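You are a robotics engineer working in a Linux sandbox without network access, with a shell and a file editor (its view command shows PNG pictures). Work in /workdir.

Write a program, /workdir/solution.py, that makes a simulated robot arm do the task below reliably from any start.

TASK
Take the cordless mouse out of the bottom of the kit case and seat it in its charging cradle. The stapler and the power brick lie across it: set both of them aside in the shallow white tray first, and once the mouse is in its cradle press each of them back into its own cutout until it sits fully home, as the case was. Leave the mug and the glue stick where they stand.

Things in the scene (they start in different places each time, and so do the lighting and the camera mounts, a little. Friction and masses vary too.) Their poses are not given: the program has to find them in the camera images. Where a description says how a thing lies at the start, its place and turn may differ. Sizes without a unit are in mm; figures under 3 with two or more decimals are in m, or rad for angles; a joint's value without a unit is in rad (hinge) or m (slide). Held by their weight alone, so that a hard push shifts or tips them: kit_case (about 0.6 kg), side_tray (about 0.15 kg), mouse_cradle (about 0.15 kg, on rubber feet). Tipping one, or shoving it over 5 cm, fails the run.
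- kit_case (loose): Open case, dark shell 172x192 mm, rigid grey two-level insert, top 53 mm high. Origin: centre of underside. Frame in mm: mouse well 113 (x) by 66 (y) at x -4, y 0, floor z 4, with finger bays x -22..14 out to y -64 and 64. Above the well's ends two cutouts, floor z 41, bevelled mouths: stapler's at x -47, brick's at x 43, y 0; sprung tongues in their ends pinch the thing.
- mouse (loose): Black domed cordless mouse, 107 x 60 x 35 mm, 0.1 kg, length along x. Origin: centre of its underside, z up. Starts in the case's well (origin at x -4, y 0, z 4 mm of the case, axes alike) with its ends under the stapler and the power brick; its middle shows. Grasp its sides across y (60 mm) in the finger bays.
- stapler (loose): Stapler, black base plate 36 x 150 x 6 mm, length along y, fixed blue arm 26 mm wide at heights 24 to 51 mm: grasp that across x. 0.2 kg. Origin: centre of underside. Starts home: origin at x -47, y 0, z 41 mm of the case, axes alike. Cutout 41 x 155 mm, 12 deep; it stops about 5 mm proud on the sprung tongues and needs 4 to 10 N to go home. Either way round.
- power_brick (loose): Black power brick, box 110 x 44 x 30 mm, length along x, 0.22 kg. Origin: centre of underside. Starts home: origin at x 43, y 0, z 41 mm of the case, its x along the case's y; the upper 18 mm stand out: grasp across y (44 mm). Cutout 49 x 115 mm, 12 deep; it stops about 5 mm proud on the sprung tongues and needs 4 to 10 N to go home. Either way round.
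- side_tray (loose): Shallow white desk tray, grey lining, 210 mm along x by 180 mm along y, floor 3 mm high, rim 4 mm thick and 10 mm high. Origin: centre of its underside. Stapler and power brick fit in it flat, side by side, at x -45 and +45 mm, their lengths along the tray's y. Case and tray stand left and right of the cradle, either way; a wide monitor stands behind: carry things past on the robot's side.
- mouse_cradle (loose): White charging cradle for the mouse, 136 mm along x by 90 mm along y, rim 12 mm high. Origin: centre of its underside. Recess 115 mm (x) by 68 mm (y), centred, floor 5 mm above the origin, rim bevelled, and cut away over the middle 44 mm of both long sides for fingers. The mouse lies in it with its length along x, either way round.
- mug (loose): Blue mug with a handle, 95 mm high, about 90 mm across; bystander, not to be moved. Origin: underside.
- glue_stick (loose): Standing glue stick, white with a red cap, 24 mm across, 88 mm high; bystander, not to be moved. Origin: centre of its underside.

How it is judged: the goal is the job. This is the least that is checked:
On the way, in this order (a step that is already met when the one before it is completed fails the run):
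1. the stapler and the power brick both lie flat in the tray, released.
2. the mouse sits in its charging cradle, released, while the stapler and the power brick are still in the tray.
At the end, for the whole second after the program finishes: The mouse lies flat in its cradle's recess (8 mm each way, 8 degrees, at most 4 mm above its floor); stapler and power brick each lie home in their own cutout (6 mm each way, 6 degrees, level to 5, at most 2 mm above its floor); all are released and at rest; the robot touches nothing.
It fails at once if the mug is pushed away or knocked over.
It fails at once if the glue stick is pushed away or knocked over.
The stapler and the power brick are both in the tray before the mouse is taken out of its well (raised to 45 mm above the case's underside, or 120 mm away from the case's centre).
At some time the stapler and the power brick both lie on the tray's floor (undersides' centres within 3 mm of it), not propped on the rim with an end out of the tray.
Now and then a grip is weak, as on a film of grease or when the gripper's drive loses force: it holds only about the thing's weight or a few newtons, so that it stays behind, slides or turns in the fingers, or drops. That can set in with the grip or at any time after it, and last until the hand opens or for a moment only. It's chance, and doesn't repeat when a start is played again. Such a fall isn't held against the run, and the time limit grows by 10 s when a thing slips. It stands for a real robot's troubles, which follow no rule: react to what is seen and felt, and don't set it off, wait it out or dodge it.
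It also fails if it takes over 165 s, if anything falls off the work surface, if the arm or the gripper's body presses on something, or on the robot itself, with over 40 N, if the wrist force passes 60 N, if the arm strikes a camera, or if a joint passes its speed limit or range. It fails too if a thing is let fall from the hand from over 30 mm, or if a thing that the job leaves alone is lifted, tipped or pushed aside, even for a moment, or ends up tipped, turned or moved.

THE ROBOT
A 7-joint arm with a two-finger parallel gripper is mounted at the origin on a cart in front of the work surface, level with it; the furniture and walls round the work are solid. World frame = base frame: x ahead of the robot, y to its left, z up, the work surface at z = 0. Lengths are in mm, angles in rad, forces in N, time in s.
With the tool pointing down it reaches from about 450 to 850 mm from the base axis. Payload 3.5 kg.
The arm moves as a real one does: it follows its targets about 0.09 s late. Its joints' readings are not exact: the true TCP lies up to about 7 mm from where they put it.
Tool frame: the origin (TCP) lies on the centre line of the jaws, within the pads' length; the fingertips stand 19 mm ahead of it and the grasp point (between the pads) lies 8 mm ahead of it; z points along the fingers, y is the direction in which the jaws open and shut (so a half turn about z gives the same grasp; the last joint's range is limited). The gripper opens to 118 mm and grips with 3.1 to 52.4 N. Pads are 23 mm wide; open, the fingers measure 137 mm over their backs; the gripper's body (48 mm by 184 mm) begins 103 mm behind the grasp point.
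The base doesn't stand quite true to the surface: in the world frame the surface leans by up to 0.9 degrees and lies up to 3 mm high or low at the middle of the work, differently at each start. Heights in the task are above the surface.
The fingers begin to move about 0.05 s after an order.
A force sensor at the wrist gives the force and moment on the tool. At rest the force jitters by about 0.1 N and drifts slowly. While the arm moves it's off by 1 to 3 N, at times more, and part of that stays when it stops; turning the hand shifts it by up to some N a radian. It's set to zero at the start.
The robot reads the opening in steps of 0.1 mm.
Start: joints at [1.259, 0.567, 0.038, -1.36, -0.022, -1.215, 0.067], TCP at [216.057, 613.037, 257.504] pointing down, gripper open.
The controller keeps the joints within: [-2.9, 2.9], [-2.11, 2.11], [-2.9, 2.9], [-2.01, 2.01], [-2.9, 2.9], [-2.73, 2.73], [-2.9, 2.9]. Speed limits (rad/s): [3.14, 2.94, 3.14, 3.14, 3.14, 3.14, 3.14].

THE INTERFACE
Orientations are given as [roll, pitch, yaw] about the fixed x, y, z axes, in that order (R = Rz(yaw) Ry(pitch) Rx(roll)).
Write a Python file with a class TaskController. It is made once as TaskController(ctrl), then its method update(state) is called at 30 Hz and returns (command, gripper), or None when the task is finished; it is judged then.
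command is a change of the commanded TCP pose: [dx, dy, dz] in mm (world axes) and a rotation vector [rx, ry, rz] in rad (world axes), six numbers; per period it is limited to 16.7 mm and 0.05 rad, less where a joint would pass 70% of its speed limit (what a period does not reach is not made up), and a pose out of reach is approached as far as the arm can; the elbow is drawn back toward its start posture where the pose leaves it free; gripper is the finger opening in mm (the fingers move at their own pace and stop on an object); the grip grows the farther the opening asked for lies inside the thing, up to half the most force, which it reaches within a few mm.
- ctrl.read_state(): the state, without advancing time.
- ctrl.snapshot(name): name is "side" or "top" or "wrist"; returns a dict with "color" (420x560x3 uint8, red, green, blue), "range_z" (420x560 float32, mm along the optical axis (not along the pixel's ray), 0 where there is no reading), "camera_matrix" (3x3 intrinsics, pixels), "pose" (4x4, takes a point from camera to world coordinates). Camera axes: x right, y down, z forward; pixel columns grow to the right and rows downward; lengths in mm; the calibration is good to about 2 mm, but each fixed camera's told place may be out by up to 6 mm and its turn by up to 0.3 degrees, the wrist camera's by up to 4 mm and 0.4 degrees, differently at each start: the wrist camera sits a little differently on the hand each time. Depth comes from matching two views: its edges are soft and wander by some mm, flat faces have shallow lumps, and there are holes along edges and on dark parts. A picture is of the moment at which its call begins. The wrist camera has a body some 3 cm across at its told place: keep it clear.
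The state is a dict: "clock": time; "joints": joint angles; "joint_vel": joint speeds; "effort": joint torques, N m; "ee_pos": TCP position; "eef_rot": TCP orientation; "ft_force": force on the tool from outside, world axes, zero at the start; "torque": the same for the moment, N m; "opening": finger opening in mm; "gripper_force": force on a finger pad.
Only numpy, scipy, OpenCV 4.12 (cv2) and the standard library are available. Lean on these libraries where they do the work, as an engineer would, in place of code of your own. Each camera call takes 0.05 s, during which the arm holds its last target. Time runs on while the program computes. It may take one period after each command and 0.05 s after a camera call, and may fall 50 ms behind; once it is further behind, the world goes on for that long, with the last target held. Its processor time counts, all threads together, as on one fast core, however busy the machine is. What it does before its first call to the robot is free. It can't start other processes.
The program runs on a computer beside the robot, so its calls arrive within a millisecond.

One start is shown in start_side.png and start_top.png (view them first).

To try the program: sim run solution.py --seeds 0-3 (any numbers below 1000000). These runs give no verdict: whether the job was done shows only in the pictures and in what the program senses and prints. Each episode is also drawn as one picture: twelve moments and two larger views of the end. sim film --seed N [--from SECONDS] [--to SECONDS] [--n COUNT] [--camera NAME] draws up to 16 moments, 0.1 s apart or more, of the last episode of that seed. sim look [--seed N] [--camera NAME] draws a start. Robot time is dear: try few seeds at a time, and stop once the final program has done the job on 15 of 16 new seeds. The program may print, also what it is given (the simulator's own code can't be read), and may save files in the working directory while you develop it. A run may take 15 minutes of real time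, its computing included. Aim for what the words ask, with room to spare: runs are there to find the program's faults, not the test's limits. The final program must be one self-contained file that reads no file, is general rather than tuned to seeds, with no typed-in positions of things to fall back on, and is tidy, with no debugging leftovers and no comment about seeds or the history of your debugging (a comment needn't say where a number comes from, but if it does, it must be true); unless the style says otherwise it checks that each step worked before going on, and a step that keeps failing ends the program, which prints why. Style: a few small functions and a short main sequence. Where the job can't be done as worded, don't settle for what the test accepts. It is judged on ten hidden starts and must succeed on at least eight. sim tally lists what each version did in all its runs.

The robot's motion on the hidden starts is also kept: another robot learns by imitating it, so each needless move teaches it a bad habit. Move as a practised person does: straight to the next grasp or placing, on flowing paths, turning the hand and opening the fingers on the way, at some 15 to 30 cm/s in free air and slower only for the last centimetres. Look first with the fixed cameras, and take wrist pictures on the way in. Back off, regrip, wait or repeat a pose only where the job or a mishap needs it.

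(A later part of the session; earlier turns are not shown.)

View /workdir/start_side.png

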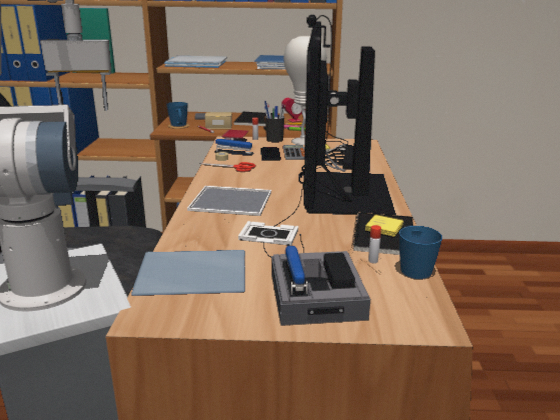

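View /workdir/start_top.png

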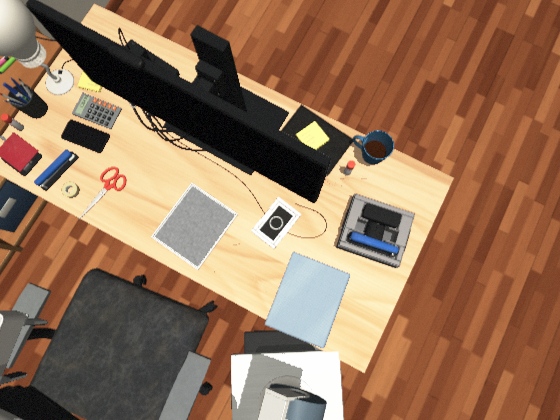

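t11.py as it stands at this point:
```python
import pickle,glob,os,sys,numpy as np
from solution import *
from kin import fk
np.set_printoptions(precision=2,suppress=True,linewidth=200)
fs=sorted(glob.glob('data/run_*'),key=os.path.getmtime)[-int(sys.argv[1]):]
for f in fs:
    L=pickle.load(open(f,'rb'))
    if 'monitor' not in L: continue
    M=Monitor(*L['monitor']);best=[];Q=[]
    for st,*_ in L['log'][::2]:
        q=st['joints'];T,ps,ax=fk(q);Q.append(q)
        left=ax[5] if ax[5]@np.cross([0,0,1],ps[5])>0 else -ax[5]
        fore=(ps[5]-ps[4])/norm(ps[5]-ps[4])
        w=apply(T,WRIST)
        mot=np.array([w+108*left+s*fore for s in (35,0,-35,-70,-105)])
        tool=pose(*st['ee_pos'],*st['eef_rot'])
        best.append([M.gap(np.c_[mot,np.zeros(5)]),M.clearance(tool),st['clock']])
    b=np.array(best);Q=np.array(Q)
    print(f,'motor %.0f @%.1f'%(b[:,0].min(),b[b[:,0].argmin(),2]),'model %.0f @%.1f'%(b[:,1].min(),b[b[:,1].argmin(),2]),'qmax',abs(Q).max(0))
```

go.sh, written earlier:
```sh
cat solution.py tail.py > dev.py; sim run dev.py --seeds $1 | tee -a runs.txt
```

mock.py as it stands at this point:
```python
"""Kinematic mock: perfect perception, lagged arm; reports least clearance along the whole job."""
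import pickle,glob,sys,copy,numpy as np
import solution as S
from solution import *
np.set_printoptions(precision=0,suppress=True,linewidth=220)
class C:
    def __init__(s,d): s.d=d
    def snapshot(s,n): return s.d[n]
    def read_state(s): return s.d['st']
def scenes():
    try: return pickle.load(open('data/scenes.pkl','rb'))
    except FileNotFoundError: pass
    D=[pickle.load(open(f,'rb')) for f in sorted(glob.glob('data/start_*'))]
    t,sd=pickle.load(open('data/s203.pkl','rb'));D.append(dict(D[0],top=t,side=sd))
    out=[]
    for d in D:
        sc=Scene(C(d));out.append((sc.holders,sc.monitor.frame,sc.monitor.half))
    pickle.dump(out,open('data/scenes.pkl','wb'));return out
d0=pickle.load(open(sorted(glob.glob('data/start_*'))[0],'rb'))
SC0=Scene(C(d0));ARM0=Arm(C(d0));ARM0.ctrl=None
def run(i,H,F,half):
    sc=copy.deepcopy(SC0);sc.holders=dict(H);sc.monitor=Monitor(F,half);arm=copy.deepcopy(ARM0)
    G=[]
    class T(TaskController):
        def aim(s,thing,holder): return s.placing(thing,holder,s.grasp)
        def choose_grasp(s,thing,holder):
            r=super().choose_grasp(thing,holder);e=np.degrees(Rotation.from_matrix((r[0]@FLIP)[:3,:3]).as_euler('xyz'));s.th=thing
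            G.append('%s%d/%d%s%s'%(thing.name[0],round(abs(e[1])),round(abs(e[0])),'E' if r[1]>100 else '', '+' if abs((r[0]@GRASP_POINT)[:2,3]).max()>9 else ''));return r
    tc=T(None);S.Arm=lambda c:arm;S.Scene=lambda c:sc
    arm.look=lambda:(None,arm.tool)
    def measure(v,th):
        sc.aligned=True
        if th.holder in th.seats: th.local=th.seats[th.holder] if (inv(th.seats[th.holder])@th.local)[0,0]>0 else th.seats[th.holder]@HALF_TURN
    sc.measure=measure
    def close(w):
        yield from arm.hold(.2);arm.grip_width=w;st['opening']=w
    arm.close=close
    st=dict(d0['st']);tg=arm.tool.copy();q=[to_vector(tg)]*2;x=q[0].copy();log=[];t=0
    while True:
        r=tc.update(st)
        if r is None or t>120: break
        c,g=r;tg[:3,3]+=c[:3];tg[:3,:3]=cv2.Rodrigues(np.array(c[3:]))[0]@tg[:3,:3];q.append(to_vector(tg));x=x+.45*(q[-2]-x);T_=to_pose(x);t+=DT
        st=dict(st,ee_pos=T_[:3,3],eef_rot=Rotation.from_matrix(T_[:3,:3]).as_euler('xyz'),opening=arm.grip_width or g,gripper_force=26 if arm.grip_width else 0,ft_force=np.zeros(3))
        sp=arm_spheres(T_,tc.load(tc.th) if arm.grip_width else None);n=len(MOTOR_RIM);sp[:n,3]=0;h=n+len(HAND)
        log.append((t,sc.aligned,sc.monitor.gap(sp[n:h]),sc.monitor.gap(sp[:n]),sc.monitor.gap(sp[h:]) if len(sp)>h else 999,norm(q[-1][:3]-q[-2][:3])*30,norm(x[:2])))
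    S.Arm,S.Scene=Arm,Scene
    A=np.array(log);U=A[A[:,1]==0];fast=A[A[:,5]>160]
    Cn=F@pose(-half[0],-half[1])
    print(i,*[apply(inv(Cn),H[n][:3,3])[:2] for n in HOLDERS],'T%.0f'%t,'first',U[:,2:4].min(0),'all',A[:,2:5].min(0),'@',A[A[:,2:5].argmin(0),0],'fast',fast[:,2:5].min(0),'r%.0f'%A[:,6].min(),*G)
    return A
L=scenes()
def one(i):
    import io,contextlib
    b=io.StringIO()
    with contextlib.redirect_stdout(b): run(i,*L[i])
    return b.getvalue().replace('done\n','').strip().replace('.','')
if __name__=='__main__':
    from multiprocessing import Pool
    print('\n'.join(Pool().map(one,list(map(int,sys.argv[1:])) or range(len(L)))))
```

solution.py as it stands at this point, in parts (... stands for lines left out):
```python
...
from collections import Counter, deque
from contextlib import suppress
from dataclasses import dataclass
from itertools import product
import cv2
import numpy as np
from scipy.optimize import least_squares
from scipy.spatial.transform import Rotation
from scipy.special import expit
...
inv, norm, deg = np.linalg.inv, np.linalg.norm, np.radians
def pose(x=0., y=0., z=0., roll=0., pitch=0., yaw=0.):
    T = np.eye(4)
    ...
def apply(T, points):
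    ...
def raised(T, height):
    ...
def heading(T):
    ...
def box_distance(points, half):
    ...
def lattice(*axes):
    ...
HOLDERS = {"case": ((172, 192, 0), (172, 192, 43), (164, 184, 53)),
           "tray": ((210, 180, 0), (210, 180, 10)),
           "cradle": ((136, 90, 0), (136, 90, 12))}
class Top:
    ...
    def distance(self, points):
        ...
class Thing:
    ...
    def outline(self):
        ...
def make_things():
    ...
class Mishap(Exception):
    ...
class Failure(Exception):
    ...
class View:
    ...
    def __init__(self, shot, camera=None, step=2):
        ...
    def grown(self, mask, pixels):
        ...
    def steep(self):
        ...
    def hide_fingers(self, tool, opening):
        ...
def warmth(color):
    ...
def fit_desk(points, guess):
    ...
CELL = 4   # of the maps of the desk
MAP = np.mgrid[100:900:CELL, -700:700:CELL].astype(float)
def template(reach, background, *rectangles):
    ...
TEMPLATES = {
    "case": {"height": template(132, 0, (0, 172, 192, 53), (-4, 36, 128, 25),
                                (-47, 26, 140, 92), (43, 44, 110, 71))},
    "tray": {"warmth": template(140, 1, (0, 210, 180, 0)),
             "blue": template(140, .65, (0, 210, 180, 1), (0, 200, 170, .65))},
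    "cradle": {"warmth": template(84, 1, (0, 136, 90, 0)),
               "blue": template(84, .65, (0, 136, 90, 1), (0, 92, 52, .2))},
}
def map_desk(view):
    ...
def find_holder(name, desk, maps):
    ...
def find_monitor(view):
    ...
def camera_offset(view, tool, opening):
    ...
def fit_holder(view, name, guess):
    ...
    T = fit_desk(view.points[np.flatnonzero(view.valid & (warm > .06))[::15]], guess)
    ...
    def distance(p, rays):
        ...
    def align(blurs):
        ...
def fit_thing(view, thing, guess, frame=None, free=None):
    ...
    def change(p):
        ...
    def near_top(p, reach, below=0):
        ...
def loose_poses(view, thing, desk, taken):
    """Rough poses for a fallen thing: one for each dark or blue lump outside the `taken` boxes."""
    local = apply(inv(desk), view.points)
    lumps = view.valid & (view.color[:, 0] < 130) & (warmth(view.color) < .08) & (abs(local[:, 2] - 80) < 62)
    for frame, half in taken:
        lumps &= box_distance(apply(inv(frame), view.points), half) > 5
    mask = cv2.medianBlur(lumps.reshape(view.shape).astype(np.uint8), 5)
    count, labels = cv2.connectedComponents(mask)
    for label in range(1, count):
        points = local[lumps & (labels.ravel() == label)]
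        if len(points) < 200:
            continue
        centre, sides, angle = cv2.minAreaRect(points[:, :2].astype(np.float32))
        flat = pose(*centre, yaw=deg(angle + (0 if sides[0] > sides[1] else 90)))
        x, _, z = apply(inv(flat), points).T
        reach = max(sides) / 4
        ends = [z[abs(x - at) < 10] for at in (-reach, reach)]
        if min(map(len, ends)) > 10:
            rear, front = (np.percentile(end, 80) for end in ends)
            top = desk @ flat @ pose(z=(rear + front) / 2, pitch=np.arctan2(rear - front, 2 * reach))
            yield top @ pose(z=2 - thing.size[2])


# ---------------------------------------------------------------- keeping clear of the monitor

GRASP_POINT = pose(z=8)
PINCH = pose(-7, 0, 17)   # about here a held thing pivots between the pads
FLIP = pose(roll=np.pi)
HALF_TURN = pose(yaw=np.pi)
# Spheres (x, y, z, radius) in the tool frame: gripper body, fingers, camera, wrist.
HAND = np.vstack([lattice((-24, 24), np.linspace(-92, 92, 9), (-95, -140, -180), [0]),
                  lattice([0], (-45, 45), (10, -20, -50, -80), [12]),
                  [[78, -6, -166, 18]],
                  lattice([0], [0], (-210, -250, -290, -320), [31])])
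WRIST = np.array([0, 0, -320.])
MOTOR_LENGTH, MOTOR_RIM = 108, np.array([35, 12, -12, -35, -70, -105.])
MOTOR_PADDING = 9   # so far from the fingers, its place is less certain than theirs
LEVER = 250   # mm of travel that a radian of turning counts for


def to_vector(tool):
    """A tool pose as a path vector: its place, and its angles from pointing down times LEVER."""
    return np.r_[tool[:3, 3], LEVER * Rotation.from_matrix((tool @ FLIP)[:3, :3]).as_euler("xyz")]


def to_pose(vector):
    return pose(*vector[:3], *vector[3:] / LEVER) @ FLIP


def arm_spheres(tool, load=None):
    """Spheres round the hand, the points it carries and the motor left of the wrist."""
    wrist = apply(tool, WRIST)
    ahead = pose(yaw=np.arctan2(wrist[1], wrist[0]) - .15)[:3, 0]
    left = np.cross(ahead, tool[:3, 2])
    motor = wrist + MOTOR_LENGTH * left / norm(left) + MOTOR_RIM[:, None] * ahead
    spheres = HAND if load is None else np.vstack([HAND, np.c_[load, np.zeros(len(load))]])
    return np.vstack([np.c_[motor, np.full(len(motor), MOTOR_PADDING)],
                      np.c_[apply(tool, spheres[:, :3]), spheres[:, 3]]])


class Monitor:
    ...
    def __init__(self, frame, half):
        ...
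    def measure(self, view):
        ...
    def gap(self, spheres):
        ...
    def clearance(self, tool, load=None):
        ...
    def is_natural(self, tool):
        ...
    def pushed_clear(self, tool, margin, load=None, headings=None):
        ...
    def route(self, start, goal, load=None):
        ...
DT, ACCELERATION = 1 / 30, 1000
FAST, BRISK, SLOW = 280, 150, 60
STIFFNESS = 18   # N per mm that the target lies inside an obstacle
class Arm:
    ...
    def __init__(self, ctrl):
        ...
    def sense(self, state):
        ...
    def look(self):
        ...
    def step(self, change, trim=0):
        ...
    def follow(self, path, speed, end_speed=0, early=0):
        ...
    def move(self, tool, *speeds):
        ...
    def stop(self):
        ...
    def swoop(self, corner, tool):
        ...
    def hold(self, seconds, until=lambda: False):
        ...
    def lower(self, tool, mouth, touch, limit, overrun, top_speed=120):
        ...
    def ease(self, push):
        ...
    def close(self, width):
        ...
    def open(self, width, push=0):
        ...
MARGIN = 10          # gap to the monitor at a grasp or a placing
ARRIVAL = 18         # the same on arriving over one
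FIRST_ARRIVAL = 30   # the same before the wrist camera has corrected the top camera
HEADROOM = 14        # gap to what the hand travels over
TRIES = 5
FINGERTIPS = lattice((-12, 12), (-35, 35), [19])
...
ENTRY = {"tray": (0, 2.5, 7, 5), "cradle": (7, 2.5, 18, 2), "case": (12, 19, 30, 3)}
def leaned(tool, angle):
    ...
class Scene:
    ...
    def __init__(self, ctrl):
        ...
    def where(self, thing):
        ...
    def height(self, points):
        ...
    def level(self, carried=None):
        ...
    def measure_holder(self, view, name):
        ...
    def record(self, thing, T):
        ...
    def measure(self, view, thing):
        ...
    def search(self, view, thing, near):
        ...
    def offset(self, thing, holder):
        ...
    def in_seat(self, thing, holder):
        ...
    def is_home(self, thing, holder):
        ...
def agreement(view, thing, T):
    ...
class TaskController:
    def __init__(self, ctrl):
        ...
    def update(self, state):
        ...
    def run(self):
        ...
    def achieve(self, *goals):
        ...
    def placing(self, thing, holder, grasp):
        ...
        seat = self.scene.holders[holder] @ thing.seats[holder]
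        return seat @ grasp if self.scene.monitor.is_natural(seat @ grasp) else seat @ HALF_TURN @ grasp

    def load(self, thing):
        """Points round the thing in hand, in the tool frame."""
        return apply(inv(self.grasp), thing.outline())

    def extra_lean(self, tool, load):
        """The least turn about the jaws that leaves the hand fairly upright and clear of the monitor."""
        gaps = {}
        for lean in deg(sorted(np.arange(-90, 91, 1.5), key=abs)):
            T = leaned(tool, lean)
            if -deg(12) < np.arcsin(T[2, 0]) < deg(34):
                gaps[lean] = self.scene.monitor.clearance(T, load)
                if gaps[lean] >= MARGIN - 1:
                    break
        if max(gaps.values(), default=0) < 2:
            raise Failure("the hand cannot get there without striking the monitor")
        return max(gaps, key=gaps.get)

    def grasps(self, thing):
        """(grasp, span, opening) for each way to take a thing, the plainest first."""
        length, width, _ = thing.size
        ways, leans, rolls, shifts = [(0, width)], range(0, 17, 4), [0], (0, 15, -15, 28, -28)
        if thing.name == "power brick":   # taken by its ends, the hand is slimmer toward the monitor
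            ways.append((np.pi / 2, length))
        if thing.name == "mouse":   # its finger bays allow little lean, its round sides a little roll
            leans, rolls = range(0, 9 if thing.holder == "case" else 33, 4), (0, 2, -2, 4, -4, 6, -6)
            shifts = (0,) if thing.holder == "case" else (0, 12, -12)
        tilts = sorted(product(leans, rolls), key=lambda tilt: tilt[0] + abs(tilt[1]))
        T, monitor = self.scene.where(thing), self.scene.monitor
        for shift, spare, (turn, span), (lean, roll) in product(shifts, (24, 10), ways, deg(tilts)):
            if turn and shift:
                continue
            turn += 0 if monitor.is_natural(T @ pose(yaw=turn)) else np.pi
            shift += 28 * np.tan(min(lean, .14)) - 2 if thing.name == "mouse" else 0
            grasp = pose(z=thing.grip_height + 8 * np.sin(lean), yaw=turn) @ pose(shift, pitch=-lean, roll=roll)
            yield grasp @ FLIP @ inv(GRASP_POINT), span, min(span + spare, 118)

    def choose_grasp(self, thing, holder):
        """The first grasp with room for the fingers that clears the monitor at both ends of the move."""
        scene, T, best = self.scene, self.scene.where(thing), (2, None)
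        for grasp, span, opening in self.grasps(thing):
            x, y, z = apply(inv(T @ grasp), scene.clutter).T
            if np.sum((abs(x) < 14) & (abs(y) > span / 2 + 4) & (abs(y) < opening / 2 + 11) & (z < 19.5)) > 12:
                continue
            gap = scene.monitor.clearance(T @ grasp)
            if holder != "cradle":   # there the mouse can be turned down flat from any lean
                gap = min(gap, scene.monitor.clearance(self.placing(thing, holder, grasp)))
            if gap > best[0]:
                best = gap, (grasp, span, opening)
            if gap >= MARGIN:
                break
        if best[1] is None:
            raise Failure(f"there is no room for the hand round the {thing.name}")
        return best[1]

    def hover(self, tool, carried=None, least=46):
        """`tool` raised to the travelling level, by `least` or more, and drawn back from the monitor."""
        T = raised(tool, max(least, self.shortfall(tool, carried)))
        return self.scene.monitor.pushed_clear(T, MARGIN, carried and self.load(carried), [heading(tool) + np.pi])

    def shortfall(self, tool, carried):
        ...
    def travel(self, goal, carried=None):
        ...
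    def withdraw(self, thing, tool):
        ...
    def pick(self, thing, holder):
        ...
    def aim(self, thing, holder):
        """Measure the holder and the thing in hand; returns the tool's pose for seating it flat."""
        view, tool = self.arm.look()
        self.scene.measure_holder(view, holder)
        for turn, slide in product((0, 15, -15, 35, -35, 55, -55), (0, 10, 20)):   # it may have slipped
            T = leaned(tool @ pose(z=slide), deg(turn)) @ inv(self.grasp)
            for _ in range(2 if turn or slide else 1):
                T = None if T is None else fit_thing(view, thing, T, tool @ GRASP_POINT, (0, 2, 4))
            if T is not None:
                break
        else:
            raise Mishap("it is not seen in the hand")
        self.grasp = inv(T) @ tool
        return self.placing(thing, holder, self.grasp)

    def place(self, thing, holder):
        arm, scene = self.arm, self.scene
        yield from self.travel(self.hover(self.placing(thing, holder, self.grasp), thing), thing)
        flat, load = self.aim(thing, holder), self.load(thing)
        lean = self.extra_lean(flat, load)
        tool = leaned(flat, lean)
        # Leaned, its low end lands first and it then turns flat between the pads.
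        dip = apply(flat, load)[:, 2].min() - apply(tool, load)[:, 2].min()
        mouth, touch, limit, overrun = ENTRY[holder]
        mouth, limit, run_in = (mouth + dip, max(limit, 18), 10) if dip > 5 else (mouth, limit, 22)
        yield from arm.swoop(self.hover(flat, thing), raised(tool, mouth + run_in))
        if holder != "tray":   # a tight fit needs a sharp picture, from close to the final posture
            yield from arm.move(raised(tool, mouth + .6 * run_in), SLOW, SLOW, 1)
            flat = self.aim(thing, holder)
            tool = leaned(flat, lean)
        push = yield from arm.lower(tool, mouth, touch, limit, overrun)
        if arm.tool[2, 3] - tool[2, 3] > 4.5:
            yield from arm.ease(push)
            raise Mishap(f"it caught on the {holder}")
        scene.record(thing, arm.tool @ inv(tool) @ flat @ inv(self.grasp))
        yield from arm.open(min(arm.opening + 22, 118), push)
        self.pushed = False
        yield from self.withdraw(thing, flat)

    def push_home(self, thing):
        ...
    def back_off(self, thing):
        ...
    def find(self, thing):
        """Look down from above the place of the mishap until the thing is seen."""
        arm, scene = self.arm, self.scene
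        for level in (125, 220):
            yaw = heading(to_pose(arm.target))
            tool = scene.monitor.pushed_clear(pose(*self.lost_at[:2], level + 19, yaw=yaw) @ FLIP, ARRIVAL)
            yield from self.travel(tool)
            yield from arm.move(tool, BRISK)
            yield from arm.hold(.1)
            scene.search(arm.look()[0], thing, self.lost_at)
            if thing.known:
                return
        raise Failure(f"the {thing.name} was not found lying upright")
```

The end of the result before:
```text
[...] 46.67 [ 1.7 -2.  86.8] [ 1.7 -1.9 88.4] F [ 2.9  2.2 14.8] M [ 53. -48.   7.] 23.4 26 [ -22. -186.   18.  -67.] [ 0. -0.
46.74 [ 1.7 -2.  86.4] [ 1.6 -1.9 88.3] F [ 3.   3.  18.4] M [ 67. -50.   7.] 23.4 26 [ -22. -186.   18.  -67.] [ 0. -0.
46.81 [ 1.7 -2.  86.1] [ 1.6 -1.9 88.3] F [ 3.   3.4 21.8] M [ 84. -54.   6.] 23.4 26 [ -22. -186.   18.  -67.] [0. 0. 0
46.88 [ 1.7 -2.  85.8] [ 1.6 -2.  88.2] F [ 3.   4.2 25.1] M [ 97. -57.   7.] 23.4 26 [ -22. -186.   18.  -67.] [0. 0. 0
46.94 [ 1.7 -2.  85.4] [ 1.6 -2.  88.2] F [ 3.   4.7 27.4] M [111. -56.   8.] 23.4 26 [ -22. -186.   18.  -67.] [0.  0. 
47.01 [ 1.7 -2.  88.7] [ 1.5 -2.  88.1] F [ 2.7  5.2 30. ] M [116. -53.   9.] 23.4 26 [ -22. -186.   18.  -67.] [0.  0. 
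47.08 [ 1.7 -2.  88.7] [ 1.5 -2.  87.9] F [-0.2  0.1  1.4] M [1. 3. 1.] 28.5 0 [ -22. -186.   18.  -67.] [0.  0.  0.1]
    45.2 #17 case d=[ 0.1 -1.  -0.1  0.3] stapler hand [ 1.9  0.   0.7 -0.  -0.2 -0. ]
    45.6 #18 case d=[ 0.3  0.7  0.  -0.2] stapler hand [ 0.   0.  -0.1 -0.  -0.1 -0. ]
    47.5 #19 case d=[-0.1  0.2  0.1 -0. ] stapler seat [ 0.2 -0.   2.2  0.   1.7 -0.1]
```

```bash
cd /workdir && cat > t15.py <<'E'
import pickle,glob,os,sys,numpy as np
from solution import *
np.set_printoptions(precision=1,suppress=True,linewidth=220)
TH={t.name:t for t in make_things()}
for f in sorted(glob.glob('data/run_*'),key=os.path.getmtime)[-int(sys.argv[1]):]:
    L=pickle.load(open(f,'rb'));log=L['log']
    rel=[i for i in range(1,len(log)) if log[i-1][3] and not log[i][3]]
    for i in rel:
        st=log[i-1][0];w=log[i-1][3]
        if st['ee_pos'][2]<65 or not (w<30 or 40<w<48) or st['gripper_force']<10: continue
        name='stapler' if w<30 else 'power brick'
        R=pose(yaw=st['eef_rot'][2])[:3,:3];j=i-1
        while log[j][0]['ee_pos'][2]<st['ee_pos'][2]+12: j-=1
        F0=np.median([l[0]['ft_force'] for l in log[j-5:j+3]],0);F=np.array([(l[0]['ft_force']-F0)@R for l in log[j:i]]);z=np.array([l[0]['ee_pos'][2] for l in log[j:i]])-st['ee_pos'][2]
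        k=[n for n,s in enumerate(L['shots']) if s['t']>st['clock']][0]
        fit={n:T for m,n,g,T in L['fits'] if m==k}
        if fit.get(name) is None or 'case' not in fit: continue
        seat=fit['case']@TH[name].seats['case'];d=inv(seat)@fit[name];sg=np.sign(seat[:3,0]@R[:,0])
        prof=[F[(F[:,2]>a)&(F[:,2]<=b),0] for a,b in ((1,4),(4,9),(9,15),(15,40))]
        print(f[-14:-4],name[:5],'front away' if fit[name][:3,0]@R[:,0]>0 else 'front near','Fx',np.array([p.mean() if len(p) else np.nan for p in prof]),'end',F[-1],'seat x %.1f z %.1f pitch %.1f'%(d[0,3]*sg,d[2,3],np.degrees(-d[2,0])))
E
python3 t15.py 24 | sort -k2,2 -s
```

```text
8629476312 power front away Fx [-1.2 -1.4  0.4  1.4] end [ 1.5  5.1 28.9] seat x -0.7 z 0.4 pitch 0.0
9107403424 power front away Fx [1.6 1.  0.4 nan] end [ 1.6 -0.8  3.7] seat x -1.1 z -0.2 pitch -0.0
9549480283 power front away Fx [-1.1 -0.9  nan  nan] end [ 0.1 -0.9  6. ] seat x 6.6 z 6.4 pitch -6.4
9549480283 power front away Fx [ nan -1.4 -2.5 -1.5] end [-1.5  1.8 26. ] seat x 6.8 z 6.4 pitch -6.4
9549480283 power front away Fx [-0.3 -1.7 -1.9 -0.4] end [-0.7  3.7 31.5] seat x 3.9 z 5.8 pitch -5.8
9570382561 power front away Fx [ nan  nan  nan -0.5] end [-0.5  3.9 27. ] seat x -0.3 z 6.8 pitch -0.9
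9570382561 power front away Fx [ 0.3  0.7 -0.3 -1.2] end [-1.5  4.  17.8] seat x -1.0 z -0.1 pitch -0.1
9787811366 power front away Fx [ 0.8  0.9 -0.  -0.1] end [-0.2  1.7 16. ] seat x -0.5 z 0.5 pitch -0.0
9823214914 power front away Fx [1.4 1.2 0.9 0.9] end [ 0.9  3.6 17.3] seat x -0.5 z -0.0 pitch -0.0
n_85420629 power front away Fx [ 0.9  0.3 -0.4 -1.6] end [-1.6  1.2 18.7] seat x -0.1 z 0.3 pitch -0.0
n_94276641 power front away Fx [0.7 0.8 1.  1. ] end [ 1.   4.7 17.1] seat x -0.4 z 0.4 pitch 0.0
_328165101 power front away Fx [-0.8 -0.6 -0.2 -0.4] end [-0.4  2.  15.5] seat x -0.5 z 0.0 pitch 0.0
_336337886 power front away Fx [1.1 0.9 0.7 nan] end [ 0.7  1.3 12.6] seat x 0.1 z 0.0 pitch -0.1
_354246944 power front away Fx [1.3 1.6 0.9 0.4] end [ 0.4  2.  16.9] seat x 0.0 z -0.3 pitch 0.0
_358645021 power front away Fx [1.5 1.5 1.8 1.2] end [ 1.2  2.7 15.6] seat x 0.2 z 0.3 pitch -0.1
1169288356 power front away Fx [1.1 0.5 0.3 1.5] end [ 1.5  2.2 17.3] seat x 0.2 z 0.1 pitch 0.1
8629476312 stapl front away Fx [-0.9 -2.1 -2.2 -1.5] end [-0.8  1.8 22.1] seat x -1.7 z 1.7 pitch -1.4
9107403424 stapl front away Fx [-0.8 -0.9  2.  -1.3] end [ 2.  -0.2 10.3] seat x -1.2 z -0.3 pitch 0.1
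9526667074 stapl front away Fx [ 2.3  1.1  1.9 -0.9] end [-1.9  1.8 19.5] seat x 0.0 z 0.1 pitch -0.0
9531528130 stapl front away Fx [1.2 0.1 0.4 nan] end [-1.4  0.6  6.7] seat x -0.5 z 0.0 pitch 0.1
9549480283 stapl front away Fx [-0.2 -0.4  nan  0.7] end [ 0.7  4.2 15.6] seat x -0.3 z 0.5 pitch 0.0
9570382561 stapl front away Fx [ 0.1  nan  nan -0.9] end [-0.9  3.8 19.9] seat x -0.4 z 6.6 pitch 0.1
9787811366 stapl front away Fx [ 1.4  1.2  0.3 -1. ] end [-1.7  1.1 19. ] seat x -0.1 z 0.4 pitch 0.2
9823214914 stapl front away Fx [ 0.5  1.1 -0.1 -1.2] end [-1.2  3.9 17.1] seat x -0.1 z -0.0 pitch 0.1
n_85420629 stapl front away Fx [ 1.4  1.5  1.1 -0.3] end [-1.4  4.3 28.1] seat x -0.0 z 2.4 pitch 1.7
n_94276641 stapl front away Fx [2.4 0.5 0.8 0.2] end [-0.8  3.6 17.7] seat x -0.2 z 0.5 pitch 0.0
n_96547740 stapl front away Fx [1.7 0.1 nan nan] end [-0.9  0.6  7.7] seat x -0.1 z 2.5 pitch 2.0
_328165101 stapl front away Fx [0.7 0.7 1.4 1.7] end [ 1.1  1.8 14.2] seat x -0.5 z -0.1 pitch 0.0
_336337886 stapl front away Fx [ 1.8  1.2  1.1 -0.1] end [-0.7  1.8 16.7] seat x -0.2 z -0.0 pitch 0.0
_354246944 stapl front away Fx [ 0.9 -0.8  nan  nan] end [-1.7  0.7  5.7] seat x -0.4 z 2.1 pitch 2.0
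_358645021 stapl front away Fx [ 0.7  0.6  0.1 -0.3] end [-0.3  2.8 16.6] seat x -0.1 z 0.3 pitch 0.1
1118925054 stapl front away Fx [1.9 1.5 1.2 0.6] end [-0.5  1.8 15.9] seat x -0.3 z -0.3 pitch 0.0
1169288356 stapl front away Fx [2.8 nan 3.2 3.1] end [ 3.2  4.6 29. ] seat x 0.2 z 2.2 pitch 1.7
```

```bash
cd /workdir && python3 - <<'E'
import re,numpy as np,collections
D=collections.defaultdict(list);prev=''
for l in open('runs.txt'):
    m=re.search(r'(stapler|power brick|mouse) hand \[([^\]]*)\]',l)
    if m and 'lower' in prev: D[m[1]].append(np.array(m[2].split(),float)[:3])
    prev=l
for k,v in D.items(): print(k,len(v),np.median(v,0),np.percentile(np.array(v)[:,0],[10,25,75,90]))
s=open('solution.py').read()
def rep(a,b):
    global s
    assert s.count(a)==1,a
    s=s.replace(a,b)
rep("# ---------------------------------------------------------------- keeping clear of the monitor","# ---------------------------------------------------------------- reach, and keeping clear of the monitor")
rep('''WRIST = np.array([0, 0, -320.])
''','''WRIST, SHOULDER = np.array([0, 0, -320.]), np.array([0, 0, 283.])
FOLDED = 472   # the elbow's limit keeps the wrist about this far from the shoulder
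''')
rep('''def arm_spheres(tool, load=None):''','''def cramp(tool):
    """By how much the wrist is too close to the shoulder."""
    return max(FOLDED - norm(apply(tool, WRIST) - SHOULDER), 0)


def uncramped(tool):
    """The tool tilted about its tip, so that its wrist moves out from the base as far as it must."""
    across = np.cross([0, 0, 1], tool[:3, 3])
    tilted = tool.copy()
    tilted[:3, :3] = Rotation.from_rotvec(across / norm(across) * cramp(tool) / norm(WRIST)).as_matrix() @ tool[:3, :3]
    return tilted


def arm_spheres(tool, load=None):''')
rep('''        """The least turn about the jaws that leaves the hand fairly upright and clear of the monitor."""
        gaps = {}
        for lean in deg(sorted(np.arange(-90, 91, 1.5), key=abs)):
            T = leaned(tool, lean)
            if -deg(12) < np.arcsin(T[2, 0]) < deg(34):
                gaps[lean] = self.scene.monitor.clearance(T, load)
                if gaps[lean] >= MARGIN - 1:
                    break
        if max(gaps.values(), default=0) < 2:
            raise Failure("the hand cannot get there without striking the monitor")
        return max(gaps, key=gaps.get)
''','''        """The least turn about the jaws that leaves the hand fairly upright, clear and within reach."""
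        best, choice = (2, 0), None
        for lean in deg(sorted(np.arange(-90, 91, 1.5), key=abs)):
            T = leaned(tool, lean)
            if -deg(18) < np.arcsin(T[2, 0]) < deg(34):
                merit = min(self.scene.monitor.clearance(T, load), MARGIN - 1), -cramp(T)
                if merit > best:
                    best, choice = merit, lean
                if merit == (MARGIN - 1, 0):
                    break
        if choice is None:
            raise Failure("the hand cannot get there without striking the monitor")
        return choice
''')
rep('''        ways, leans, rolls, shifts = [(0, width)], range(0, 17, 4), [0], (0, 15, -15, 28, -28)
''','''        least = 0 if thing.holder in ("case", "tray") else -16
        ways, leans, rolls, shifts = [(0, width)], range(least, 17, 4), [0], (0, 15, -15, 28, -28)
''')
rep("leans, rolls = range(0, 9 if","leans, rolls = range(least, 9 if")
rep("key=lambda tilt: tilt[0] + abs(tilt[1]))","key=lambda tilt: abs(tilt[0]) + abs(tilt[1]))")
rep("28 * np.tan(min(lean, .14)) - 2","28 * np.tan(np.clip(lean, 0, .14)) - 2")
rep("thing.grip_height + 8 * np.sin(lean)","thing.grip_height + 8 * abs(np.sin(lean))")
rep('''        """The first grasp with room for the fingers that clears the monitor at both ends of the move."""
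        scene, T, best = self.scene, self.scene.where(thing), (2, None)
''','''        """The first grasp within reach, with room for the fingers, that clears the monitor at both ends."""
        scene, T = self.scene, self.scene.where(thing)
        best, choice = (2, 0), None
''')
rep('''            if gap > best[0]:
                best = gap, (grasp, span, opening)
            if gap >= MARGIN:
                break
        if best[1] is None:
            raise Failure(f"there is no room for the hand round the {thing.name}")
        return best[1]
''','''            merit = min(gap, MARGIN), -max(cramp(T @ grasp), 20)
            if merit > best:
                best, choice = merit, (grasp, span, opening)
            if merit == (MARGIN, -20):
                break
        if choice is None:
            raise Failure(f"there is no room for the hand round the {thing.name}")
        return choice
''')
rep("T = raised(tool, max(least, self.shortfall(tool, carried)))","T = uncramped(raised(tool, max(least, self.shortfall(tool, carried))))")
rep("tool = scene.monitor.pushed_clear(pose(*self.lost_at[:2], level + 19, yaw=yaw) @ FLIP, ARRIVAL)","tool = uncramped(scene.monitor.pushed_clear(pose(*self.lost_at[:2], level + 19, yaw=yaw) @ FLIP, ARRIVAL))")
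rep('''        self.grasp = inv(T) @ tool
''','''        too_far = T[:3, 0] @ tool[:3, 0]   # in the hand, a thing measures about 1 mm too far ahead
        self.grasp = pose(too_far) @ inv(T) @ tool
''')
open('solution.py','w').write(s)
m=open('mock.py').read()
m=m.replace("norm(x[:2])))","norm(apply(T_,WRIST)-SHOULDER)))").replace("'r%.0f'%A[:,6].min()","'r%.0f@%.0f'%(A[:,6].min(),A[A[:,6].argmin(),0])")
m=m.replace("        def aim(s","        def extra_lean(s,*a):\n            r=super().extra_lean(*a)\n            if r: G.append('L%d'%np.degrees(r))\n            return r\n        def aim(s")
open('mock.py','w').write(m)
E
export OMP_NUM_THREADS=1 OPENBLAS_NUM_THREADS=1; python3 mock.py
```

```text
stapler 37 [ 0.6  0.  -0.9] [-0.2   0.1   1.2   1.98]
power brick 42 [ 0.6  0.  -0.6] [0.   0.   0.9  1.69]
mouse 20 [0.6 0.  0.5] [-1.06   0.125  1.375  2.1  ]
0 [  53 -216] [-215  341] [-206  159] T46 first [30 34] all [24 28 54] @ [15 15 25] fast [24 28 54] r480@21 s0/0 p0/0 m0/0 p0/0 s0/0
1 [-142  265] [  -6 -128] [-99  74] T39 first [121 271] all [12 21 31] @ [22 14 27] fast [14 24 31] r453@13 s0/0 p12/0E m0/0 L3 p12/0E s0/0
2 [  53 -210] [-175  275] [-183   86] T44 first [32 34] all [22 29 57] @ [15 36 25] fast [22 29 57] r478@25 s0/0 p0/0 m0/0 L-1 p0/0 s0/0
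3 [  64 -127] [-231  357] [-80  79] T46 first [26 27] all [12 20 42] @ [26 25 44] fast [18 20 42] r473@21 s4/0 p0/0 m0/0 L7 p0/0 s4/0
4 [-131  242] [  35 -209] [-33  27] T42 first [118 265] all [ 9 34  8] @ [23 26 23] fast [15 34 42] r448@24 s0/0 p8/0E m0/0 L21 p8/0E s0/0
5 [  12 -191] [-163  322] [-76  88] T44 first [25 36] all [10 28 38] @ [25 14 25] fast [14 28 54] r476@20 s0/0 p0/0 m0/0 L9 p0/0 s0/0
6 [  -2 -183] [-198  261] [-90  73] T42 first [27 43] all [10 28 44] @ [24 11 24] fast [23 28 49] r483@19 s0/0 p0/0 m0/0 L4 p0/0 s0/0
7 [-126  234] [ 103 -180] [-17  14] T43 first [113 259] all [11 29 17] @ [24 27 23] fast [15 29 40] r437@25 s0/0 p8/0E m0/0 L25 p8/0E s0/0
8 [  80 -195] [-212  385] [-121  173] T48 first [28 29] all [22 26 55] @ [35 15 26] fast [22 26 55] r482@22 s0/0 p0/0 m0/0 p0/0 s0/0
9 [-257  227] [ 107 -174] [-159   46] T42 first [239 404] all [24 29 81] @ [30 30  5] fast [24 29 81] r474@24 s0/0 p0/0 m0/0 p0/0 s0/0
10 [  36 -201] [-229  234] [-115   46] T43 first [25 37] all [20 28 51] @ [24 14 24] fast [22 28 51] r482@20 s0/0 p0/0 m0/0 p0/0 s0/0
11 [-243  329] [  36 -182] [-145  106] T42 first [232 406] all [20 28 73] @ [ 9 14 29] fast [20 28 73] r463@26 s0/0 p0/0 m0/0 p0/0 s0/0
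12 [-169  361] [  65 -229] [-141  119] T44 first [156 323] all [22 28 76] @ [31 18 31] fast [22 28 76] r474@27 s0/0 p0/0 m0/0 p0/0 s0/0
13 [-200  165] [  31 -156] [-12  25] T39 first [188 346] all [11 29 22] @ [22 12 21] fast [16 29 62] r451@23 s0/0 p0/0 m0/0 L27 p0/0 s0/0
14 [  59 -103] [-185  384] [-144  113] T45 first [23 27] all [15 20 17] @ [23 24  5] fast [16 20 17] r471@3 s8/0 p4/0 m0/4 p4/0 s8/0
15 [-199  205] [  -4 -231] [-50  -0] T40 first [183 338] all [ 9 34 20] @ [22 12 22] fast [16 34 67] r465@23 s0/0 p0/0 m0/0 L16 p0/0 s0/0
16 [-228  221] [  83 -205] [-3 -9] T43 first [212 373] all [10 28 10] @ [25 17 23] fast [16 28 69] r402@25 s0/0 p0/0 m0/0 L28 p0/0 s0/0
17 [-189  193] [  64 -180] [-7 31] T41 first [176 333] all [12 29 10] @ [23 16 22] fast [17 29 65] r435@24 s0/0 p0/0 m0/0 L28 p0/0 s0/0
18 [-182  355] [  90 -227] [-144  155] T44 first [167 334] all [22 28 69] @ [31 19  5] fast [22 28 69] r475@10 s0/0 p0/0 m0/0 p0/0 s0/0
19 [-181  297] [  53 -193] [-81  72] T43 first [170 332] all [12 28 48] @ [25 30 23] fast [15 28 73] r472@26 s0/0 p0/0 m0/0 L7 p0/0 s0/0
20 [-117  225] [ 111 -199] [-26  41] T43 first [109 257] all [10 31 23] @ [26 27 23] fast [12 31 34] r447@14 s0/0 p12/0E m0/0 L22 p12/0E s0/0
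21 [  27 -140] [-152  392] [-217   76] T45 first [32 31] all [22 25 45] @ [37 22 42] fast [22 25 45] r473@25 s4/0 p0/0 m0/0 L-6 p0/0 s4/0
22 [-236  325] [  94 -186] [-92 146] T44 first [222 391] all [13 26 54] @ [24 30 24] fast [15 26 76] r480@27 s0/0 p0/0 m0/0 L4 p0/0 s0/0
23 [  54 -160] [-205  372] [-230  120] T47 first [28 26] all [22 26 52] @ [15  3 25] fast [22 26 52] r471@26 s0/0 p0/0 m0/0 L-7 p0/0 s0/0
24 [-126  304] [  27 -205] [ 6 18] T44 first [115 268] all [10 35 14] @ [27 37 24] fast [13 35 43] r396@26 s0/0 p8/0E m0/0 L31 p8/0E s0/0
25 [-231  263] [  48 -165] [ 0 18] T43 first [217 382] all [10 27  4] @ [26 13 23] fast [13 27 77] r417@25 s0/0 p0/0 m0/0 L31 p0/0 s0/0
26 [-252  279] [  17 -164] [-69  27] T41 first [240 409] all [13 28 46] @ [24 13 22] fast [15 28 66] r466@24 s0/0 p0/0 m0/0 L10 p0/0 s0/0
27 [  73 -164] [-152  207] [-89  35] T43 first [25 27] all [12 27 46] @ [24  3 24] fast [22 27 54] r480@19 s0/0 p0/0 m0/0 L6 p0/0 s0/0
28 [  19 -206] [-150  341] [-137  123] T45 first [28 40] all [21 30 55] @ [15 14 25] fast [21 30 55] r472@25 s0/0 p0/0 m0/0 p0/0 s0/0
29 [ -10 -188] [-196  242] [-186   51] T41 first [27 50] all [23 30 66] @ [14 30 23] fast [23 30 66] r469@23 s0/0 p0/0 m0/0 L-6 p0/0 s0/0
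30 [   0 -151] [-175  368] [-150   54] T44 first [21 40] all [20 28 60] @ [14 35 24] fast [20 28 60] r465@24 s0/0 p0/0 m0/0 L-3 p0/0 s0/0
31 [-245  345] [  69 -211] [-148  111] T44 first [235 408] all [22 28 63] @ [13 18 39] fast [22 28 63] r476@27 s0/0 p0/0 m0/0 p0/0 s0/0
32 [-217  394] [  15 -229] [-21  31] T46 first [206 377] all [10 31 21] @ [26 18 25] fast [15 31 72] r437@27 s0/0 p0/0 m0/0 L24 p0/0 s0/0
33 [-154  298] [  74 -230] [-47  -9] T44 first [141 297] all [11 28  9] @ [26 31 24] fast [14 28 67] r453@26 s0/0 p0/0 m0/0 L18 p0/0 s0/0
34 [-135  258] [  28 -133] [-0 33] T42 first [118 266] all [11 23 10] @ [26 17 22] fast [13 23 57] r411@25 s0/0 p4/0E m0/0 L31 p4/0E s0/0
35 [  -4 -106] [-183  410] [-189  179] T44 first [25 70] all [20 21 39] @ [22  4 33] fast [20 22 39] r472@24 s0/0 p8/0 m0/4 p8/0 s0/0
36 [  73 -183] [-155  365] [-207   64] T47 first [25 31] all [20 25 62] @ [34 15 25] fast [20 25 62] r472@28 s0/0 p0/0 m0/0 L-9 p0/0 s0/0
37 [-151  218] [  53 -173] [-40  14] T41 first [140 291] all [12 27 21] @ [24 29 22] fast [15 27 62] r457@24 s0/0 p0/0 m0/0 L19 p0/0 s0/0
38 [  46 -130] [-175  392] [-87  73] T46 first [25 28] all [13 22 50] @ [26 23 25] fast [16 22 55] r473@21 s0/0 p4/0 m0/0 L4 p4/0 s0/0
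39 [-127  266] [  14 -174] [-104   59] T40 first [118 269] all [11 34 43] @ [22 25 28] fast [13 34 43] r465@13 s0/0 p8/0E m0/0 p8/0E s0/0
40 [  48 -106] [-208  272] [-228   76] T43 first [26 28] all [19 20 20] @ [21 21 40] fast [20 20 26] r470@40 s8/0 p4/0 m0/4 L-13 p4/0 s8/0
```

```bash
cd /workdir && python3 - <<'E'
s=open('solution.py').read()
def rep(a,b):
    global s
    assert s.count(a)==1,a
    s=s.replace(a,b)
rep("too_far = T[:3, 0] @ tool[:3, 0]   # in the hand, a thing measures about 1 mm too far ahead","too_far = .7 * T[:3, 0] @ tool[:3, 0]   # in the hand, a thing measures a little too far ahead")
rep('''def cramp(tool):
    """By how much the wrist is too close to the shoulder."""
    return max(FOLDED - norm(apply(tool, WRIST) - SHOULDER), 0)
''','''def cramp(tool, swing=0):
    """By how much the wrist is too close to the shoulder, if swinging the elbow out may gain `swing`."""
    return max(FOLDED - swing - norm(apply(tool, WRIST) - SHOULDER), 0)
''')
rep("def extra_lean(self, tool, load):","def extra_lean(self, tool, load, swing):")
rep("MARGIN - 1), -cramp(T)","MARGIN - 1), -cramp(T, swing)")
rep("lean = self.extra_lean(flat, load)",'lean = self.extra_lean(flat, load, 0 if holder == "cradle" else SWING)')
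rep("-max(cramp(T @ grasp), 20)","-cramp(T @ grasp, SWING)")
rep("merit == (MARGIN, -20)","merit == (MARGIN, 0)")
rep("FOLDED = 472   # the elbow's limit keeps the wrist about this far from the shoulder\n","FOLDED = 472   # the elbow's limit keeps the wrist about this far from the shoulder\nSWING = 20     # or this much less, with the elbow swung out\n")
rep('''    """By how much the wrist is too close to the shoulder, if swinging the elbow out may gain `swing`."""''','''    """By how much the wrist is too close to the shoulder."""''')
open('solution.py','w').write(s)
E
sh go.sh 203,36,35 | grep -v "^    [0-9.]* \(#\)"; python3 t11.py 3; python3 t15.py 3
```

```text
seed 203: ran (48.2 s, 0.23 s of it while the program computed)
  peaks (forces smoothed over 0.04 s; joint_speed as a share of its limit): {'wrist_N': 31.58, 'joint_speed': 0.34}
  printed:
    0.0 GRASP stapler -> tray [-0. -8.  0.] 24
    4.8 lower lat 0.0 err [0.6 0.2 1.7] lean 8 F [-0.6  0.4  0.1] 0.9s grip 48.0 0 q36 [-21. -71.]
    9.1 lower lat 0.5 err [ 0.5  0.1 -0.5] lean 8 F [-0.3 -0.7  6.7] 1.2s grip 23.4 26 q36 [-21. -51.]
    9.7 GRASP power brick -> tray [-0. -4. -0.] 44
    12.9 lower lat 0.0 err [-0.   0.8  1.5] lean 4 F [ 0.2 -0.9  0.3] 0.6s grip 68.0 0 q36 [-18. -83.]
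    16.9 lower lat 0.5 err [-0.3  0.1 -0.4] lean 4 F [ 0.3 -0.3  9.5] 0.9s grip 43.8 26 q36 [-14. -63.]
    17.4 GRASP mouse -> cradle [4. 0. 0.] 58
    21.6 lower lat 1.8 err [-0.4 -0.4  1.3] lean 4 F [-0.6  0.   0.4] 1.3s grip 82.1 0 q36 [-27. -68.]
    25.1 lower lat 2.9 err [2.6 1.3 4.9] lean 12 F [-1.3 -0.8 18.5] 0.8s grip 56.0 27 q36 [-22. -72.]
    mouse: it caught on the cradle
    27.3 lower lat 0.5 err [-0.2 -0.   4.2] lean 12 F [ 0.4 -0.6 25.8] 0.7s grip 56.2 28 q36 [-25. -72.]
    27.9 GRASP power brick -> case [-0. -4. -0.] 44
    30.5 lower lat 0.0 err [0.5 0.5 1.7] lean 4 F [-1.  -0.5 -0.3] 0.6s grip 68.0 0 q36 [  1. -61.]
    35.2 lower lat 0.7 err [-0.2  0.3 -0.6] lean 4 F [-2.   6.4 26.5] 1.4s grip 43.8 26 q36 [ -7. -81.]
    35.7 GRASP stapler -> case [-0. -8.  0.] 24
    39.1 lower lat 0.0 err [-0.2 -0.   1.8] lean 8 F [-0.4 -0.6  0. ] 0.7s grip 48.0 0 q36 [-18. -50.]
    43.3 lower lat 0.5 err [0.1 0.  1.4] lean 8 F [-4.2  4.6 33.3] 1.1s grip 23.4 26 q36 [-22. -71.]
    43.8 GRASP stapler -> case [-0. -8.  0.] 24
    46.1 lower lat 0.8 err [ 0.2 -0.1 -5.5] lean 9 F [ 0.2  3.4 21.3] 1.8s grip 0.4 10 q36 [-14. -74.]
    done
    weak [] [] gaps [416.7  83.4  83.4  83.4  83.4  83.4]
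    data/run_1590031134.pkl
seed 36: ran (48.15 s, 0.2 s of it while the program computed)
  peaks (forces smoothed over 0.04 s; joint_speed as a share of its limit): {'wrist_N': 22.47, 'joint_speed': 0.32}
  printed:
    0.0 GRASP stapler -> tray [-0.  0.  0.] 24
    5.0 lower lat 0.0 err [-0.1  0.3  1.7] lean 0 F [-0.1  0.2 -0.5] 0.8s grip 48.0 0 q36 [-17. -76.]
    9.6 lower lat 0.2 err [-0.1  0.  -0.1] lean 0 F [-0.9 -0.   2.9] 1.0s grip 23.6 26 q36 [ -4. -84.]
    10.2 GRASP power brick -> tray [-0.  0.  0.] 44
    13.9 lower lat 0.0 err [-0.1  0.5  1.6] lean 0 F [-0.8  1.  -0.5] 0.7s grip 68.0 0 q36 [ -7. -88.]
    18.4 lower lat 0.8 err [-0.5 -0.1 -0. ] lean 0 F [-0.2 -1.2  3.4] 1.0s grip 43.8 26 q36 [ -3. -93.]
    18.9 GRASP mouse -> cradle [-0.  0.  0.] 58
    23.4 lower lat 1.2 err [-0.4 -0.3  1.4] lean 0 F [1.3 0.5 0.2] 1.2s grip 82.1 0 q36 [-25. -72.]
    27.4 lower lat 3.3 err [-1.6  0.8  0.8] lean 9 F [-0.4  0.6  4.2] 1.2s grip 58.0 26 q36 [-26. -67.]
    28.1 GRASP power brick -> case [-0.  0.  0.] 44
    31.3 lower lat 0.0 err [-0.4  0.5  1.6] lean 0 F [ 0.1 -0.7 -0.1] 0.7s grip 68.0 0 q36 [ 11. -91.]
    36.5 lower lat 1.3 err [-0.3  0.3  0. ] lean 0 F [ 0.5  6.  23.8] 1.4s grip 43.8 26 q36 [ -6. -87.]
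    37.0 GRASP stapler -> case [-0.  0.  0.] 24
    40.8 lower lat 0.0 err [-0.4 -0.4  1.7] lean 0 F [ 0.6 -0.5  0.2] 0.8s grip 48.0 0 q36 [ -5. -84.]
    45.9 lower lat 0.6 err [-0.4  0.4 -0.2] lean 0 F [ 0.7  3.5 19.4] 1.5s grip 23.4 26 q36 [-11. -74.]
    done
    weak [] [] gaps [383.3  83.4  83.4  83.4  83.4  83.4]
    data/run_1575732389.pkl
seed 35: ran (44.97 s, 0.28 s of it while the program computed)
  peaks (forces smoothed over 0.04 s; joint_speed as a share of its limit): {'wrist_N': 19.55, 'joint_speed': 0.69}
  printed:
    0.0 GRASP stapler -> tray [-0.  0.  0.] 24
    3.7 lower lat 0.0 err [-0.4  0.1  1.7] lean 0 F [-0.8 -1.1 -1.6] 0.9s grip 48.0 0 q36 [ -4. -76.]
    7.7 lower lat 0.2 err [-0.   0.1 -0.6] lean 0 F [1.  0.5 2.2] 1.1s grip 23.4 26 q36 [-16. -60.]
    8.3 GRASP power brick -> tray [  0.  -4. -90.] 110
    12.1 lower lat 0.8 err [0.1 0.2 1.7] lean 4 F [-1.1 -1.9  0.2] 1.1s grip 118.0 0 q36 [-31. -80.]
    15.8 lower lat 0.8 err [-0.7 -0.1 -0.4] lean 4 F [-4.4  1.4 19.1] 0.9s grip 109.7 26 q36 [-20. -62.]
    16.3 GRASP mouse -> cradle [-0.  0.  0.] 58
    19.9 lower lat 1.2 err [-0.1 -0.   1.7] lean 1 F [-1.2  1.8  0.7] 1.4s grip 82.1 0 q36 [-16. -72.]
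    25.3 lower lat 1.9 err [0.1 0.1 1. ] lean 30 F [0.4 0.9 2.5] 2.2s grip 57.4 26 q36 [-73. -46.]
    26.8 GRASP power brick -> case [  0.  -4. -90.] 110
    29.4 lower lat 0.8 err [0.  0.  1.6] lean 4 F [ 0.5  0.6 -0.1] 1.3s grip 118.0 0 q36 [-48. -72.]
    33.9 lower lat 0.5 err [ 0.  -0.4 -0.2] lean 4 F [-2.7 -0.6 19.3] 1.4s grip 109.9 26 q36 [-22. -78.]
    34.4 GRASP stapler -> case [-0.  0.  0.] 24
    37.9 lower lat 0.0 err [-2.6  1.   1.6] lean 0 F [-0.9  1.6  1. ] 0.9s grip 48.0 0 q36 [ -5. -58.]
    42.8 lower lat 0.7 err [-0.4 -0.2 -0.6] lean 0 F [-1.8  4.8 20.4] 1.8s grip 23.4 26 q36 [ -8. -75.]
    done
    weak [] [] gaps [466.7  83.4  83.4  83.4  83.4  83.4]
    data/run_1576952631.pkl
seed 35 drawn, picture: /workdir/pics/film_100_35.png
seed 36 drawn, picture: /workdir/pics/film_100_36.png
seed 203 drawn, picture: /workdir/pics/film_100_203.png
3 run
data/run_1575732389.pkl motor 36 @21.5 model 16 @37.9 qmax [1.26 0.9  0.46 1.99 0.43 1.22 1.6 ]
data/run_1576952631.pkl motor 3 @28.4 model 6 @24.4 qmax [1.26 0.91 0.94 2.   1.91 1.22 1.74]
data/run_1590031134.pkl motor 4 @44.6 model -7 @44.6 qmax [1.26 0.78 0.54 1.99 0.55 1.22 1.59]
1575732389 power front away Fx [-0.9 -0.8 -0.7 -0. ] end [-0.   4.8 18.9] seat x -0.2 z 0.1 pitch 0.0
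1575732389 stapl front away Fx [0.6 0.2 0.2 0.6] end [ 0.6  3.1 16. ] seat x 0.3 z 0.0 pitch 0.0
1576952631 stapl front away Fx [ 0.7  0.1 -0.4 -0.9] end [-1.7  4.  17.8] seat x -0.0 z -0.3 pitch -0.0
1590031134 power front away Fx [-1.6 -1.  -1.7 -2. ] end [-2.   3.3 18.5] seat x -0.2 z -0.2 pitch 0.0
1590031134 stapl front away Fx [-2.6 -2.2 -3.1 -4.3] end [-4.   4.1 29.4] seat x 0.2 z 1.5 pitch -1.3
```

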